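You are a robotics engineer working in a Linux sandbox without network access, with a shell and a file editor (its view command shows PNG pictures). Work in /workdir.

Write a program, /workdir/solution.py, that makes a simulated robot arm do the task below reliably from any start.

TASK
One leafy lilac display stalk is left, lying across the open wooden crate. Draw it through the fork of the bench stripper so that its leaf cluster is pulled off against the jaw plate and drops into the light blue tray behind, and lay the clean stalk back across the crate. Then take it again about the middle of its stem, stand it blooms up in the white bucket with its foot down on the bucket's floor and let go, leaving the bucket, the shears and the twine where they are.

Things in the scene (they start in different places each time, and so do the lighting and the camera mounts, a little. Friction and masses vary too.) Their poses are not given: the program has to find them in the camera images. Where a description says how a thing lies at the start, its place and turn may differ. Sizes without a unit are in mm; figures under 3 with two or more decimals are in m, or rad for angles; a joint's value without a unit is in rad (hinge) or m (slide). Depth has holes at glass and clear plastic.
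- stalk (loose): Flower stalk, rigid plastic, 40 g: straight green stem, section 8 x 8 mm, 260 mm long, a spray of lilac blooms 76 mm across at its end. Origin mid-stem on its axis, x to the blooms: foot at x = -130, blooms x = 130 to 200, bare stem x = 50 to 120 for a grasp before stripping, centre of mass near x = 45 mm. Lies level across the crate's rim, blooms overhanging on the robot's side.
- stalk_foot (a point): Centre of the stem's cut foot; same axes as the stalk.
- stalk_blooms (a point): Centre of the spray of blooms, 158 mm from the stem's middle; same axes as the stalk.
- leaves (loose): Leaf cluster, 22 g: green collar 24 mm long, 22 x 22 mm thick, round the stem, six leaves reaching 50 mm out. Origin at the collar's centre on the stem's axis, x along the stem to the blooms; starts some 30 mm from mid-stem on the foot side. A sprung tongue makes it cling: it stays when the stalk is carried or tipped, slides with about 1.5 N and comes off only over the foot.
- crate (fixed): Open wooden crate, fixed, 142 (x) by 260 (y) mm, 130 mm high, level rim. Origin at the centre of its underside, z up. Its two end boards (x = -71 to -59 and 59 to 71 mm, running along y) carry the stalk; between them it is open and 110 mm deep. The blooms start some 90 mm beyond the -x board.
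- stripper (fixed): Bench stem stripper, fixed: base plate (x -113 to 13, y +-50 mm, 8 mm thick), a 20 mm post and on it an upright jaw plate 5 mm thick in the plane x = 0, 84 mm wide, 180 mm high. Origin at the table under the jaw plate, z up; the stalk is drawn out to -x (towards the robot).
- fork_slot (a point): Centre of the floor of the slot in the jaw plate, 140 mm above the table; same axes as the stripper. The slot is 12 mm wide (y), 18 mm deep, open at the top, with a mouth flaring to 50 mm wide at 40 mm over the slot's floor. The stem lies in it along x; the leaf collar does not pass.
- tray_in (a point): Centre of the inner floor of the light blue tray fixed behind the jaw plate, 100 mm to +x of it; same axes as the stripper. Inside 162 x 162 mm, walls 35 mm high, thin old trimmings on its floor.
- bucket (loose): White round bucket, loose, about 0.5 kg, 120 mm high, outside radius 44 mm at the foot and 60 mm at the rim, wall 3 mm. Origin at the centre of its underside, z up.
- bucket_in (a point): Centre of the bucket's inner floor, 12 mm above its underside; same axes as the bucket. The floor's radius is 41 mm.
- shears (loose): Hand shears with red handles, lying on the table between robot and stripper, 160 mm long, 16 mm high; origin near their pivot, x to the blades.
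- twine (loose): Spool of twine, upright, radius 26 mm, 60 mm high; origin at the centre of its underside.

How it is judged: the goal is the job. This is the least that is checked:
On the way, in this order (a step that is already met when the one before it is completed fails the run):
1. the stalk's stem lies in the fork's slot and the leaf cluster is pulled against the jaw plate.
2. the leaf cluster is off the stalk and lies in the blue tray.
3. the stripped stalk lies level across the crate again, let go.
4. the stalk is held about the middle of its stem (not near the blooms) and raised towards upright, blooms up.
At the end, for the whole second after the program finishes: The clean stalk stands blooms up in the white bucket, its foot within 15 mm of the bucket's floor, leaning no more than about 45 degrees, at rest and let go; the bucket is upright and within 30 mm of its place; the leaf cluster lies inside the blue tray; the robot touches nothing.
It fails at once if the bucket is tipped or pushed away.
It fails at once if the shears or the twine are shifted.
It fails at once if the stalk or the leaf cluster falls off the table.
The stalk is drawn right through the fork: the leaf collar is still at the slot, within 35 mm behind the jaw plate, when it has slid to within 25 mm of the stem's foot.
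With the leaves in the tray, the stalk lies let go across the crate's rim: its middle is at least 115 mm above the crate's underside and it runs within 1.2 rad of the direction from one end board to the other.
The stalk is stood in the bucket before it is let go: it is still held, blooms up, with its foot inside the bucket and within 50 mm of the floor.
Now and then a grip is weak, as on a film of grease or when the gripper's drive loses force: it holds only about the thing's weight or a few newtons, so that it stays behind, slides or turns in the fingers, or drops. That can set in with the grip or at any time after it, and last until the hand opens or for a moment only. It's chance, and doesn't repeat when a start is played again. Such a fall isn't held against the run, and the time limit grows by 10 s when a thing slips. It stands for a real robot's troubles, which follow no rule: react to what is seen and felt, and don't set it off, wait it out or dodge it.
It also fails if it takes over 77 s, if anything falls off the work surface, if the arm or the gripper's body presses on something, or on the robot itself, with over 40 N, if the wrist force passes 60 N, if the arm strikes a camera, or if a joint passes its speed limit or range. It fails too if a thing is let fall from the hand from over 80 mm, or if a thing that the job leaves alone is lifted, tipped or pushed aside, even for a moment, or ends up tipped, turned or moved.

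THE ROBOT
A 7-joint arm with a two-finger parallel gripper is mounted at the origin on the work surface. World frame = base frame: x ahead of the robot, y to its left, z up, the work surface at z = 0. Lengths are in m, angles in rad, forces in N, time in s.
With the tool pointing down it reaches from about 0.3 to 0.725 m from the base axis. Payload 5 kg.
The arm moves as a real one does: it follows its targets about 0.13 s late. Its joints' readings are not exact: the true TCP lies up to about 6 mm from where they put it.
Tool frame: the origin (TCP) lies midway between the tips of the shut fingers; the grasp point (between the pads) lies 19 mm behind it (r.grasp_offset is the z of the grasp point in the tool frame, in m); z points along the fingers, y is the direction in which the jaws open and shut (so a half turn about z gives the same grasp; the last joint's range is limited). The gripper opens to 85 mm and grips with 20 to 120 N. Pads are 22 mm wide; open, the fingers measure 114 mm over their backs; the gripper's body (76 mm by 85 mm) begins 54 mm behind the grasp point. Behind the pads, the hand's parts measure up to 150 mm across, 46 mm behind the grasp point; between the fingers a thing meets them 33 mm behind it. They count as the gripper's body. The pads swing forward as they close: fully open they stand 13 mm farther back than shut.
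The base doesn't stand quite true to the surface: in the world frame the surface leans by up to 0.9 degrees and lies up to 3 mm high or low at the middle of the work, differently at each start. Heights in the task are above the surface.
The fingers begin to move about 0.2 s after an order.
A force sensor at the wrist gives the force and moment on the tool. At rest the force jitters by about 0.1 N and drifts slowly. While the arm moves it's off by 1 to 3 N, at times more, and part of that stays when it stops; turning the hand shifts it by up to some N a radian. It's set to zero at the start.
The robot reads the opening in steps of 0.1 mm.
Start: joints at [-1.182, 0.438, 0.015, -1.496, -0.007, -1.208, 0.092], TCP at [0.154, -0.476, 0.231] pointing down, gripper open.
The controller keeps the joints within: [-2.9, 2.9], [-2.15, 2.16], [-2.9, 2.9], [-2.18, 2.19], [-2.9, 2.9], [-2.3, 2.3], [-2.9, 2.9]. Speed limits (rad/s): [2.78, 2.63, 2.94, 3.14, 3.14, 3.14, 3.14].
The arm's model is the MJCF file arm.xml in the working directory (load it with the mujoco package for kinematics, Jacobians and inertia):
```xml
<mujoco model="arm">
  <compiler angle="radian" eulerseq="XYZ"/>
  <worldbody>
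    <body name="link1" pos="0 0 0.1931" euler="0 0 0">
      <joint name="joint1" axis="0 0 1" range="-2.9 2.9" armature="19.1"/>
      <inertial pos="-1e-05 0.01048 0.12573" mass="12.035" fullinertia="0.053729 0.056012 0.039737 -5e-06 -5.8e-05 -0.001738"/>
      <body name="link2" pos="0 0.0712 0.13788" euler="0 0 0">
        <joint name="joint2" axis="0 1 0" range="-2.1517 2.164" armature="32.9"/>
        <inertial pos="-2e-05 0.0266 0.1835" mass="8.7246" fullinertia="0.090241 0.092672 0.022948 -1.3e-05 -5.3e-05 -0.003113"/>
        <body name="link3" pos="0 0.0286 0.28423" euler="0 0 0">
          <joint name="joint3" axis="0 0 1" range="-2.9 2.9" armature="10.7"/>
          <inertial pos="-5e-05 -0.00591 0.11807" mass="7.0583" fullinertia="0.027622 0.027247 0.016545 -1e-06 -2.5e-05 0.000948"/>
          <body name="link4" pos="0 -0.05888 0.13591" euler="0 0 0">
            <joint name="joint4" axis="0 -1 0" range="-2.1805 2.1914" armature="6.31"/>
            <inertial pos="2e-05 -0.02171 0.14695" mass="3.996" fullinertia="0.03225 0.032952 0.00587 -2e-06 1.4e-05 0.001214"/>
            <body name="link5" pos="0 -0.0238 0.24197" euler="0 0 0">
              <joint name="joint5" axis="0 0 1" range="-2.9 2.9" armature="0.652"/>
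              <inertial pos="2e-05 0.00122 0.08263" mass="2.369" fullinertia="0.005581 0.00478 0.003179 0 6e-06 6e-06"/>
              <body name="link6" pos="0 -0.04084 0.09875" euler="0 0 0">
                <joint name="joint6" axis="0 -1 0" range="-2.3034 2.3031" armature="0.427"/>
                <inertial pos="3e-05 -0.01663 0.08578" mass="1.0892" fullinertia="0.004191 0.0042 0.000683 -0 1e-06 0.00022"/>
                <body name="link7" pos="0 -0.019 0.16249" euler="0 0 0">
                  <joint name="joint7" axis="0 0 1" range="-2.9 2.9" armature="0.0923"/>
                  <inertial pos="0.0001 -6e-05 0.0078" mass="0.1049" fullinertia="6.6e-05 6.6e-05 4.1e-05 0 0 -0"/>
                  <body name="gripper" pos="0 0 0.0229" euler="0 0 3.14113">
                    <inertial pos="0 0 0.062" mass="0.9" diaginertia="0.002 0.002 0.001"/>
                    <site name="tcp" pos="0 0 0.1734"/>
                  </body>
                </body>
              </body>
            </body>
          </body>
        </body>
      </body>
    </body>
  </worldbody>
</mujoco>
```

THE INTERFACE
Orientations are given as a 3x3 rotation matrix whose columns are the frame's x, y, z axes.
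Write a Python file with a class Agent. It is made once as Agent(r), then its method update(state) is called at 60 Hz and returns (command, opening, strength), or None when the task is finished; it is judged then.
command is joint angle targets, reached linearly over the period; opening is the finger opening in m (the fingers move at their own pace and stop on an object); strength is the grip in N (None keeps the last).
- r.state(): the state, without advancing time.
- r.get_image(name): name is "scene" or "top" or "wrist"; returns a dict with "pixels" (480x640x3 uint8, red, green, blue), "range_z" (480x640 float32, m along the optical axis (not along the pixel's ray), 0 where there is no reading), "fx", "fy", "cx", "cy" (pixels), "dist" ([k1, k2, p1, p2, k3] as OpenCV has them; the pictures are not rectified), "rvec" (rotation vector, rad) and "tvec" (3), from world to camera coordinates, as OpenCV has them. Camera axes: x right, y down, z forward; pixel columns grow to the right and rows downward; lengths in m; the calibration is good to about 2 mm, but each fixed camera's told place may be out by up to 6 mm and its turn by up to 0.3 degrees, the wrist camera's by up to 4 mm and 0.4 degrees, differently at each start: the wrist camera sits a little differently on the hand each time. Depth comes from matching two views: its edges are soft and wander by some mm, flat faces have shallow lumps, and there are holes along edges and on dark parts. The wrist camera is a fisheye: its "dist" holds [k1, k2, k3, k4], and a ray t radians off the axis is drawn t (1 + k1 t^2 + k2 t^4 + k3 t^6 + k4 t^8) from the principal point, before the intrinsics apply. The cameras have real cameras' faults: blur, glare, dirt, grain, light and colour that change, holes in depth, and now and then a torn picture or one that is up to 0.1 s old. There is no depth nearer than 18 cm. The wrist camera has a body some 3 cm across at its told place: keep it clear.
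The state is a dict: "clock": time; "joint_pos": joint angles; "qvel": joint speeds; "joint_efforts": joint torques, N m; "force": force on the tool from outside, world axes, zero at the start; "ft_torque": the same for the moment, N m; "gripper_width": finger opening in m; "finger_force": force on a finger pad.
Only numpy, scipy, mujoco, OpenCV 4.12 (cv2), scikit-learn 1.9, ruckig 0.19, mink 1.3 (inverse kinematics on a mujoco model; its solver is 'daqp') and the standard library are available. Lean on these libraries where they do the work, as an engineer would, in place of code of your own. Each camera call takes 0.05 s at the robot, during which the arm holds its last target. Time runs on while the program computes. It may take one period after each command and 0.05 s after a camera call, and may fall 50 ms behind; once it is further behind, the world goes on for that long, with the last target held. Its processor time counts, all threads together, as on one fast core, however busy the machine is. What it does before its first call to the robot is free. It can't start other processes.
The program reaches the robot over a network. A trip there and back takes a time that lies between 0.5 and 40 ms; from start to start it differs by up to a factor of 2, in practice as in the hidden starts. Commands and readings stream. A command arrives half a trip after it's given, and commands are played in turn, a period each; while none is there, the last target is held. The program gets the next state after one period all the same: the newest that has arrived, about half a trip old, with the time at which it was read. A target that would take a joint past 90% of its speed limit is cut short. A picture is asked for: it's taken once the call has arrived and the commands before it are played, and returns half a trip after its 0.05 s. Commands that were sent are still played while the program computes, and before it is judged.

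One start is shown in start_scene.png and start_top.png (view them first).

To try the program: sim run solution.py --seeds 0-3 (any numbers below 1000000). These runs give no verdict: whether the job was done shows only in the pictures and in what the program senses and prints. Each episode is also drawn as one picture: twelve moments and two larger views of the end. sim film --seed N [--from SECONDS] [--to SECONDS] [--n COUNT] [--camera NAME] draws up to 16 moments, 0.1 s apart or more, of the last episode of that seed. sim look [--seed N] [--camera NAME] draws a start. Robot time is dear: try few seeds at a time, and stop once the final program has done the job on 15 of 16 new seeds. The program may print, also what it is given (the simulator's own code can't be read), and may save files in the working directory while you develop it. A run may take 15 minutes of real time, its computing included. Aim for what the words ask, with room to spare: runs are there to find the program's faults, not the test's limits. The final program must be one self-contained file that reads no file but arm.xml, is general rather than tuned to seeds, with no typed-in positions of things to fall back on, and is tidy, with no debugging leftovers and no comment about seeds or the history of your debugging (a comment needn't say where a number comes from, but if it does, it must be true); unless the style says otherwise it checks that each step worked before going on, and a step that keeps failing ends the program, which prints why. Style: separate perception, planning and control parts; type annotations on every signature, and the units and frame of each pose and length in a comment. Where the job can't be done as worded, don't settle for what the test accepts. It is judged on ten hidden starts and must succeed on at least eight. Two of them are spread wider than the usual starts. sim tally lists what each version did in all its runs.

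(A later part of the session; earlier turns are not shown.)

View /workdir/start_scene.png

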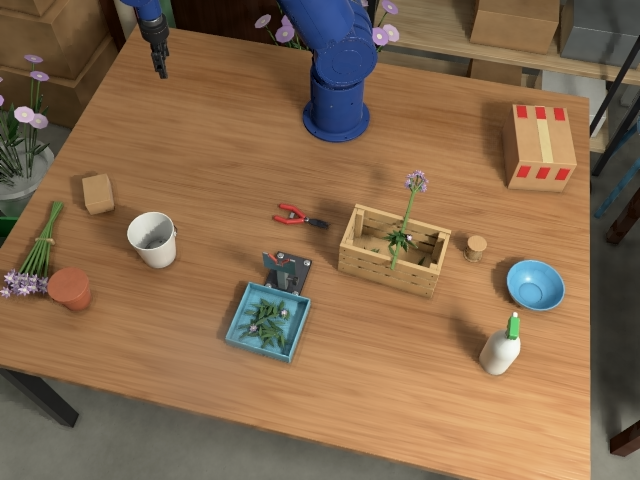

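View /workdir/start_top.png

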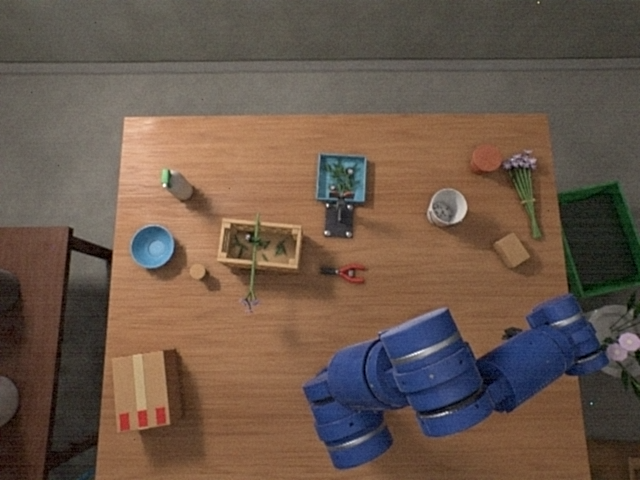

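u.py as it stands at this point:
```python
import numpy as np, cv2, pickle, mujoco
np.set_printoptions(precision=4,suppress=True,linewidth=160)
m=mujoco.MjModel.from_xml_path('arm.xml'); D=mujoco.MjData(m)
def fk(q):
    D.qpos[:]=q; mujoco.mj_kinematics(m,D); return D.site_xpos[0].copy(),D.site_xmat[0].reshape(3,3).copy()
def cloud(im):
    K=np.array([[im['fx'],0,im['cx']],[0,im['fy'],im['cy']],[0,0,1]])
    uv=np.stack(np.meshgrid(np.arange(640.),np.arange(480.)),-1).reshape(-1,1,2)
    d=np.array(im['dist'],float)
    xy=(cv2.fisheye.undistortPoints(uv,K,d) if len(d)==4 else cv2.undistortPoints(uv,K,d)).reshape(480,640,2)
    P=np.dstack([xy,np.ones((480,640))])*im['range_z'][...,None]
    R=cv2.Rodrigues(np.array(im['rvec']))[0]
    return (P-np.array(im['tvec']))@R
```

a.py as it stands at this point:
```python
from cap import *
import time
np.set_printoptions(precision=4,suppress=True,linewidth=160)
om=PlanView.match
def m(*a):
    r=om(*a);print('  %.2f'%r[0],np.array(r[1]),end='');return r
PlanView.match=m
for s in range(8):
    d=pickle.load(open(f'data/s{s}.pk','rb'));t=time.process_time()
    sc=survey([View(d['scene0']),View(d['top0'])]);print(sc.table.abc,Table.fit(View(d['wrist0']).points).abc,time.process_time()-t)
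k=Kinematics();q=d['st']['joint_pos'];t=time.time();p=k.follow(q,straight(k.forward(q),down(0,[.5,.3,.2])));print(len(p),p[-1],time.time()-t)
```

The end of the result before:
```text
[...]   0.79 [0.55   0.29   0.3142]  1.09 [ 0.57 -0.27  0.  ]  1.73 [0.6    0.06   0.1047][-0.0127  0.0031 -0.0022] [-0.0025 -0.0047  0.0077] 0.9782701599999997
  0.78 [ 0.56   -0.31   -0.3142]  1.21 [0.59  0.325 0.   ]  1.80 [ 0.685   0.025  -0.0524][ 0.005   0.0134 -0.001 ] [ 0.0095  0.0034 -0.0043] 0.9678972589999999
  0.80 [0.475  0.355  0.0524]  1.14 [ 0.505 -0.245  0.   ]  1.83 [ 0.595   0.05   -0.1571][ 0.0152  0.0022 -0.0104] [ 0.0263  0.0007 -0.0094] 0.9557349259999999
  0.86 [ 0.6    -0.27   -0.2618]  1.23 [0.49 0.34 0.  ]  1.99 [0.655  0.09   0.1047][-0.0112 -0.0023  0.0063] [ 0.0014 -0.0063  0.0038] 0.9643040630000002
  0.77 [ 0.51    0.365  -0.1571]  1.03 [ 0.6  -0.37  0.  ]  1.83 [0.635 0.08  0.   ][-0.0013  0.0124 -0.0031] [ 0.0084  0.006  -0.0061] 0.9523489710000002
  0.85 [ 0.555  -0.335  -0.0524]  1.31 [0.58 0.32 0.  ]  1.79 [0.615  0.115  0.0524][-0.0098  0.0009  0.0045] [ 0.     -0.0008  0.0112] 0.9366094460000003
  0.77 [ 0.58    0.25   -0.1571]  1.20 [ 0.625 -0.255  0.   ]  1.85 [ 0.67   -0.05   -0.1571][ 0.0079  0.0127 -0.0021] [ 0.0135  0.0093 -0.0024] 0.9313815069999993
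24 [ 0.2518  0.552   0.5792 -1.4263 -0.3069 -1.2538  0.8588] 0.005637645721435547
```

```bash
cd /workdir; sim run cap.py --seeds 0-1; sim run cap.py --seeds 5; cd data; mv c_00751395.pk c0.pk; mv c_00996364.pk c1.pk; mv c_01133228.pk c5.pk; cd ..; cat > a.py <<'E'
from u import *
for s in (0,1,5):
    d=pickle.load(open(f'data/c{s}.pk','rb'))
    r=[]
    for n in('crate0','crate1','bucket0','stripper0','stripper1','stripper2'):
        im=d[n][0]
        P=cloud(im); h=cv2.applyColorMap(np.clip((P[...,2]+.02)/.22*255,0,255).astype(np.uint8),cv2.COLORMAP_TURBO);h[im['range_z']==0]=0
        c=lambda a:cv2.resize(a[80:320,160:480],None,fx=2,fy=2,interpolation=cv2.INTER_NEAREST)
        r.append(np.vstack([c(im['pixels'][...,::-1]),c(h)]))
    cv2.imwrite(f'm{s}.png',np.vstack([np.hstack(r[:3]),np.hstack(r[3:])]))
E
python3 a.py
```

View /workdir/m0.png

View /workdir/m1.png

```text
seed 0: ran (13.69 s, 0.59 s of it while the program computed)
  peaks (forces smoothed over 0.04 s; joint_speed as a share of its limit): {'wrist_N': 1.68, 'joint_speed': 0.31}
  printed:
    0.75
    12.3667
    00751395
seed 1: ran (13.46 s, 0.57 s of it while the program computed)
  peaks (forces smoothed over 0.04 s; joint_speed as a share of its limit): {'wrist_N': 1.85, 'joint_speed': 0.33}
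  printed:
    0.7333
    12.1333
    00996364
seed 0 drawn, picture: /workdir/pics/film_10_0.png
seed 1 drawn, picture: /workdir/pics/film_10_1.png
2 run
seed 5: ran (14.24 s, 0.59 s of it while the program computed)
  peaks (forces smoothed over 0.04 s; joint_speed as a share of its limit): {'wrist_N': 1.62, 'joint_speed': 0.36}
  printed:
    0.7583
    12.9083
    01133228
seed 5 drawn, picture: /workdir/pics/film_11_5.png
1 run
```

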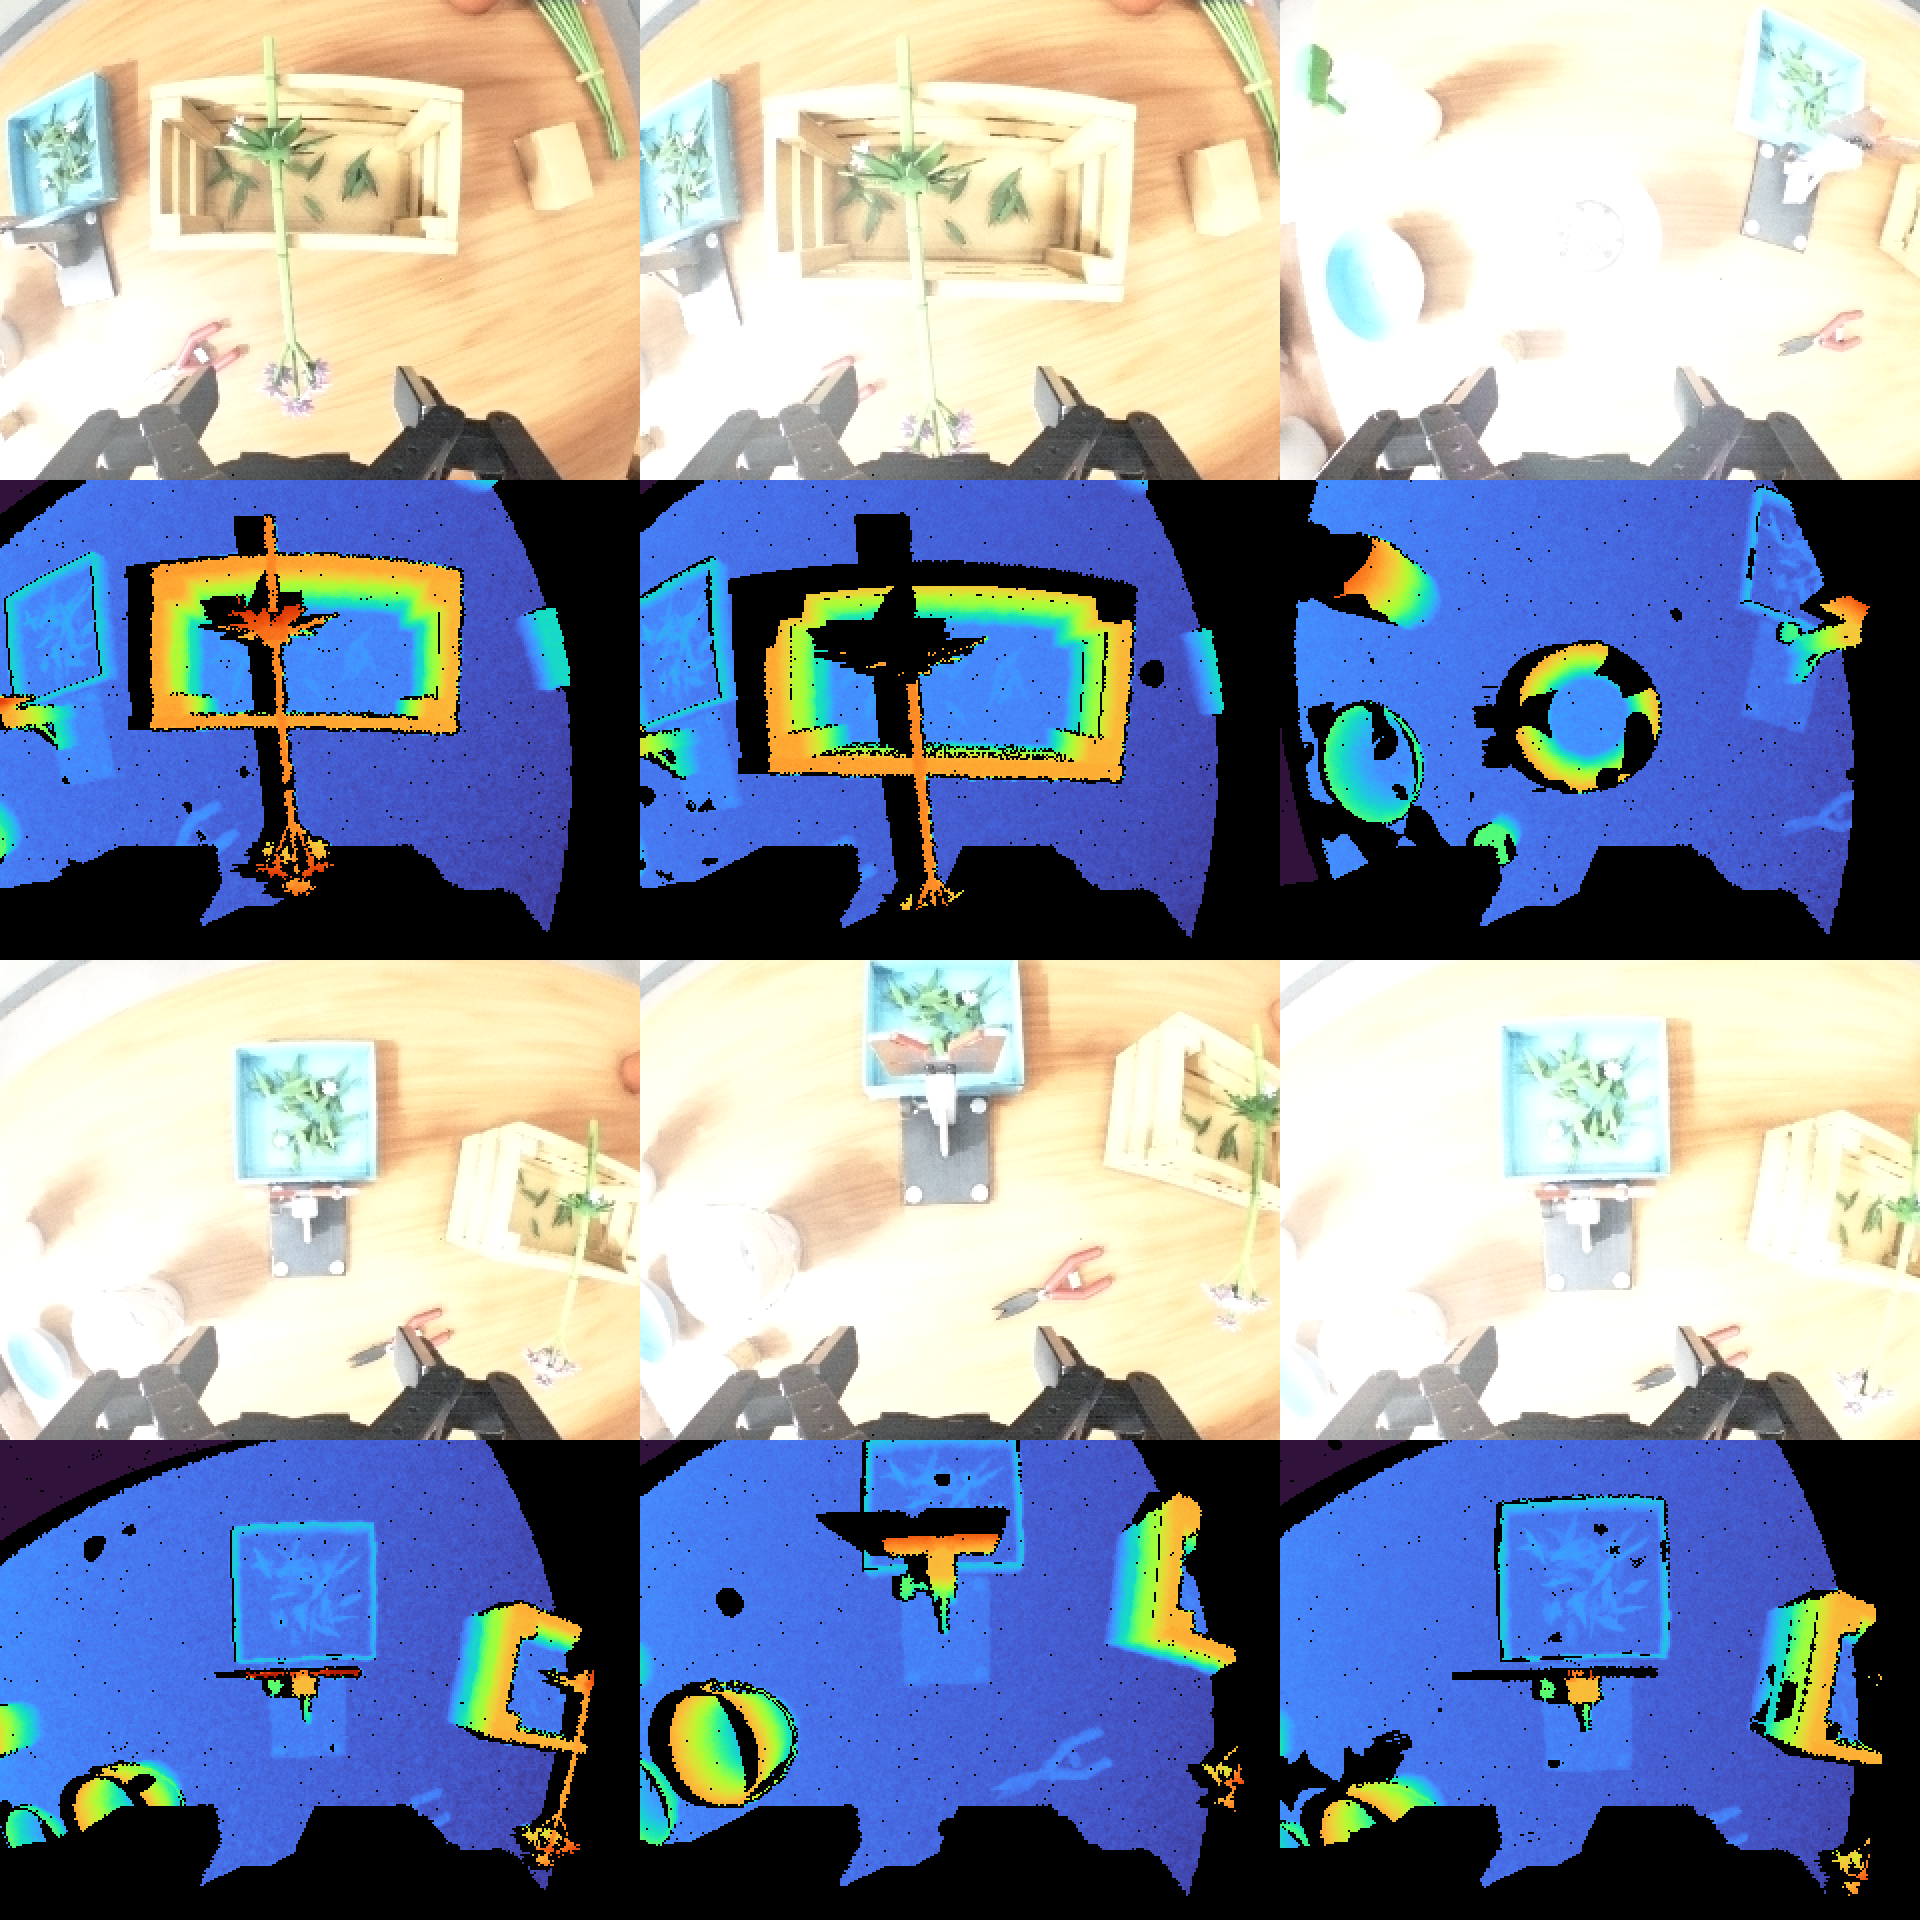

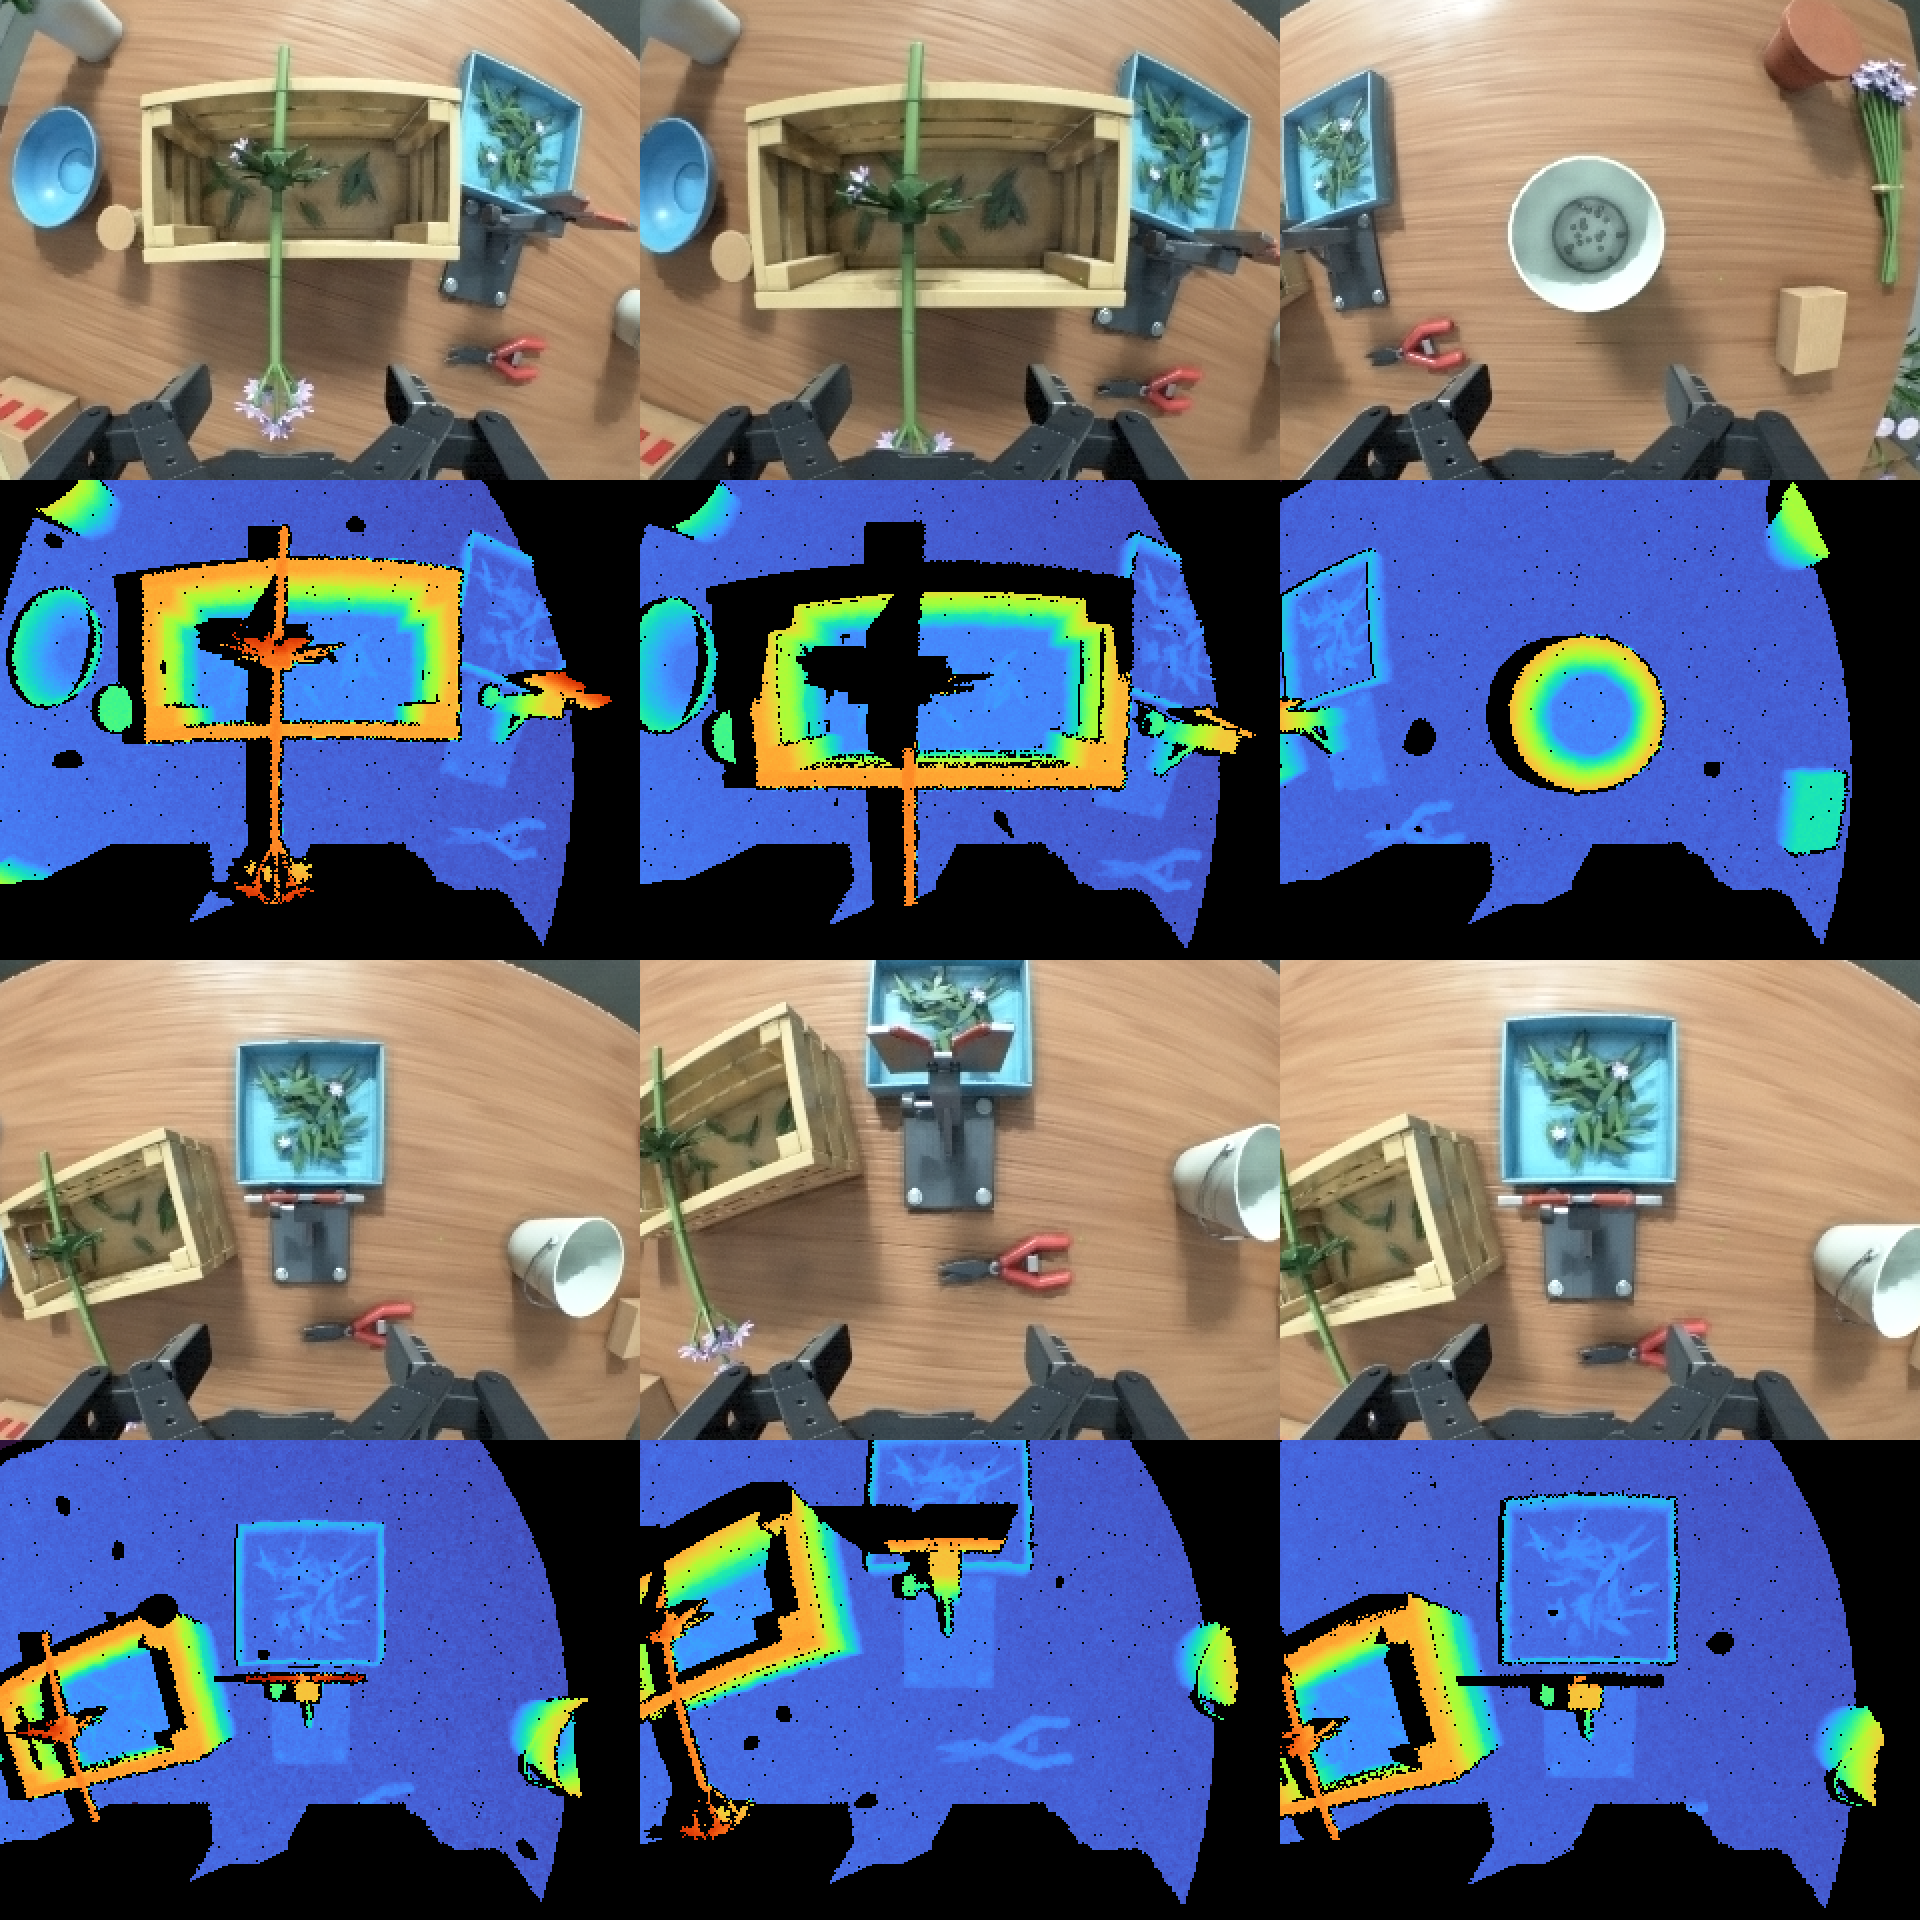

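```bash
cd /workdir; ls parts data; cat > parts/c_fit.py <<'E'
def crate_distance(points: Array) -> Array:
    """Signed distance (m) to the crate of points (m, crate frame)."""
    x, y, z = np.moveaxis(points, -1, 0)
    rise = CRATE_HEIGHT / 2
    walls = box_distance((box_distance((x, y), CRATE_HALF - CRATE_BOARD / 2), z - rise),
                         (CRATE_BOARD / 2, rise))
    posts = box_distance((np.abs(x) - 0.055, np.abs(y) - 0.115, z - rise), (0.016, 0.015, rise))
    floor = box_distance((x, y, z - 0.010), (*CRATE_HALF, 0.010))
    return np.min([walls, posts, floor], axis=0)


def stripper_distance(points: Array) -> Array:
    """Signed distance (m) to the stripper and its tray of points (m, stripper frame)."""
    x, y, z = np.moveaxis(points, -1, 0)
    gap = np.interp(z, (SLOT_FLOOR + 0.018, PLATE_HEIGHT), (0.006, 0.025))
    plate = np.maximum(box_distance((x, y, z - 0.150), (0.0025, PLATE_HALF_WIDTH, 0.030)),
                       np.minimum(gap - np.abs(y), z - SLOT_FLOOR))
    post = box_distance((x + 0.0125, y, z - 0.065), (0.010, 0.010, 0.065))
    base = box_distance((x + 0.050, y, z - 0.004), (0.063, 0.050, 0.004))
    rim = box_distance((x - TRAY_X, y), (TRAY_HALF + 0.0015,) * 2)
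    walls = box_distance((rim, z - TRAY_HEIGHT / 2), (0.0015, TRAY_HEIGHT / 2))
    return np.min([plate, post, base, walls], axis=0)


def bucket_distance(points: Array) -> Array:
    """Signed distance (m) to the bucket of points (m, bucket frame)."""
    radius, z = np.hypot(points[..., 0], points[..., 1]), points[..., 2]
    outside = np.interp(z, (0, BUCKET_HEIGHT), (BUCKET_FOOT_RADIUS, BUCKET_RIM_RADIUS))
    wall = box_distance((radius - outside + BUCKET_WALL / 2, z - BUCKET_HEIGHT / 2),
                        (BUCKET_WALL / 2, BUCKET_HEIGHT / 2))
    floor = box_distance((radius, z - BUCKET_FLOOR / 2), (BUCKET_FOOT_RADIUS, BUCKET_FLOOR / 2))
    return np.minimum(wall, floor)


SHAPES = {"crate": crate_distance, "stripper": stripper_distance, "bucket": bucket_distance}


def nearby(view: View, centre: Array, radius: float) -> Array:
    """The view's points (m, world) within a level distance (m) of a world point."""
    return view.points[np.linalg.norm(view.points[:, :2] - centre[:2], axis=1) < radius]


def refine(view: View, name: str, guess: Array) -> Optional[Array]:
    """World pose of a thing from a wrist view and a rough pose; None if its shape does not fit."""
    shape = SHAPES[name]
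    points = nearby(view, guess[:3, 3], 0.27)
    table = Table.fit(points)
    place = np.array([*guess[:2, 3], np.arctan2(guess[1, 0], guess[0, 0])])
    yaw = place[2]
    points = points[table.height(points) > 0.026]
    for reach, scale in ((0.025, 0.005), (0.006, 0.0015)):
        close = points[np.abs(shape(to_frame(table.pose(*place), points))) < reach]
        close = close[::max(1, len(close) // 1200)]
        if len(close) < 200:
            return None
        fit = least_squares(
            lambda p: np.r_[shape(to_frame(table.pose(*p), close)), 0.003 * (p[2] - yaw)],
            place, loss="cauchy", f_scale=scale, x_scale=(0.01, 0.01, 0.1), ftol=1e-4, max_nfev=15)
        place = fit.x
    if np.median(np.abs(fit.fun)) > 0.002 or np.linalg.norm(place[:2] - guess[:2, 3]) > 0.035:
        return None
    return table.pose(*place)


def camera_side_error(view: View, tcp: Array, opening: float) -> float:
    """How far (m, tool y) the wrist view puts the open pads off centre; tcp is a world pose."""
    rows = np.r_[[(x, -0.0145) for x in np.linspace(-0.009, 0.007, 5)]][:0]
    shift = np.linspace(-0.009, 0.009, 73)
    z, y = np.meshgrid(np.linspace(-0.018, -0.044, 14), shift, indexing="ij")
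    light = np.log(view.rgb[..., 0].astype(np.float32) + 10)
    edges = []
    for side in (-1, 1):
        back_edge = np.dstack([np.full_like(y, -0.011), y + side * opening / 2, z])
        profile = view.sample(light, from_frame(tcp, back_edge))
        step = np.median(-side * np.gradient(cv2.GaussianBlur(profile, (17, 1), 3), axis=1), axis=0)
        edges.append(shift[step.argmax()])
    return edges


E
cat parts/a_head.py parts/b_view.py parts/c_fit.py parts/e_arm.py > lib.py
cat > a.py <<'E'
from lib import *
import pickle,time
np.set_printoptions(precision=4,suppress=True,linewidth=160)
k=Kinematics();rows=[]
for s in (0,1,5):
    d=pickle.load(open(f'data/c{s}.pk','rb'))
    sc=survey([View(d['scene'][0]),View(d['top'][0])]);r=[]
    for n in('crate0','crate1','bucket0','stripper0','stripper1','stripper2'):
        v=View(d[n][0]);t=time.time();g=getattr(sc,n[:-1]);T=refine(v,n[:-1],g)
        print(s,n,None if T is None else (T[:3,3]-g[:3,3],round(T[1,0]-g[1,0],4),T[:2,2]),round(time.time()-t,3),np.array(camera_side_error(v,k.forward(d[n][1]['joint_pos']),d[n][1]['gripper_width'])))
        if n[0]=='s':
            P=to_frame(T,v.points);P=P[(abs(P[:,1])<.1)&(abs(P[:,0]-.03)<.16)&(P[:,2]>.005)]
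            im=np.zeros((400,1040,3),np.uint8)
            for p in P:
                cv2.circle(im,(int(p[0]*2000+260),int(390-p[2]*2000)),0,(255,255,255))
                if abs(p[0])<.01 or abs(p[0]-.1)<.06: cv2.circle(im,(int(p[1]*2000+840),int(390-p[2]*2000)),0,(255,255,255))
            im[::3,[260,840,840-84,840+84,840-165,840+165,260+35,260+365],2]=255;im[[390-70,390-280,390-360,390-240],::3,2]=255
            r.append(im)
    rows.append(np.hstack(r[:2]))
cv2.imwrite('m.png',np.vstack(rows))
for s in range(8):
    d=pickle.load(open(f'data/s{s}.pk','rb'))
    print([np.array(camera_side_error(View(d['wrist'+i]),k.forward(d['st']['joint_pos']),.0854)) for i in '01'])
E
python3 a.py
```

View /workdir/m.png

```text
data:
c0.pk
c1.pk
c5.pk
s0.pk
s1.pk
s2.pk
s3.pk
s4.pk
s5.pk
s6.pk
s7.pk

parts:
a_head.py
b_view.py
e_arm.py
x_cap.py
0 crate0 (array([ 0.0066, -0.0021,  0.0002]), np.float64(-0.0198), array([-0.0104, -0.0173])) 0.041 [0.0035 0.0028]
0 crate1 (array([ 0.0059, -0.0028,  0.0001]), np.float64(-0.02), array([-0.0097, -0.0181])) 0.019 [0.0038 0.0025]
0 bucket0 (array([ 0.002 ,  0.0009, -0.0025]), np.float64(0.0), array([ 0.0002, -0.0249])) 0.016 [0.0033 0.0065]
0 stripper0 (array([ 0.0083,  0.0044, -0.0009]), np.float64(0.0229), array([-0.0082, -0.023 ])) 0.027 [0.0035 0.0028]
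0 stripper1 (array([ 0.0085,  0.0031, -0.001 ]), np.float64(0.0208), array([-0.0062, -0.0228])) 0.026 [0.0035 0.0025]
0 stripper2 (array([ 0.0088,  0.004 , -0.0008]), np.float64(0.0145), array([-0.0086, -0.0235])) 0.026 [0.0033 0.0033]
1 crate0 (array([-0.0019,  0.0079,  0.0137]), np.float64(0.0002), array([ 0.0092, -0.0036])) 0.028 [-0.0005 -0.0012]
1 crate1 (array([-0.0014,  0.0058,  0.0134]), np.float64(-0.0003), array([ 0.0105, -0.0031])) 0.017 [-0.0007 -0.0015]
1 bucket0 (array([ 0.0075, -0.0002,  0.0154]), np.float64(0.0), array([ 0.0037, -0.0033])) 0.014 [-0.001  -0.0015]
1 stripper0 (array([0.0045, 0.0034, 0.0148]), np.float64(-0.0051), array([ 0.0056, -0.0125])) 0.025 [-0.0007 -0.0015]
1 stripper1 (array([0.0047, 0.0024, 0.0148]), np.float64(-0.0037), array([ 0.0047, -0.0097])) 0.028 [-0.0007 -0.0017]
1 stripper2 (array([0.003 , 0.0022, 0.0144]), np.float64(-0.004), array([ 0.0054, -0.0115])) 0.02 [-0.0007 -0.0017]
5 crate0 (array([0.0041, 0.0096, 0.0027]), np.float64(0.0021), array([ 0.0004, -0.0234])) 0.029 [-0.0005  0.0033]
5 crate1 (array([0.0037, 0.0056, 0.0029]), np.float64(0.0009), array([ 0.0008, -0.0239])) 0.021 [-0.0005  0.003 ]
5 bucket0 (array([0.0147, 0.0054, 0.0036]), np.float64(-0.0002), array([-0.0115, -0.0135])) 0.017 [-0.0005  0.0033]
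5 stripper0 (array([0.0096, 0.0066, 0.0038]), np.float64(0.024), array([-0.009 , -0.0217])) 0.027 [-0.0002  0.0028]
5 stripper1 (array([0.0094, 0.0057, 0.0041]), np.float64(0.0195), array([-0.0083, -0.0206])) 0.025 [-0.0002  0.0028]
5 stripper2 (array([0.0089, 0.0062, 0.0038]), np.float64(0.0203), array([-0.0088, -0.0219])) 0.028 [-0.0002  0.003 ]
[array([0.0035, 0.0023]), array([0.0035, 0.0023])]
[array([-0.0007, -0.0015]), array([-0.001 , -0.0012])]
[array([0.0033, 0.0013]), array([0.0033, 0.0013])]
[array([0.0008, 0.0023]), array([0.0008, 0.0023])]
[array([0.    , 0.0015]), array([0.0003, 0.0013])]
[array([-0.0002,  0.0038]), array([-0.0002,  0.0038])]
[array([0.002, 0.003]), array([0.002, 0.003])]
[array([0.    , 0.0005]), array([0.    , 0.0005])]
```

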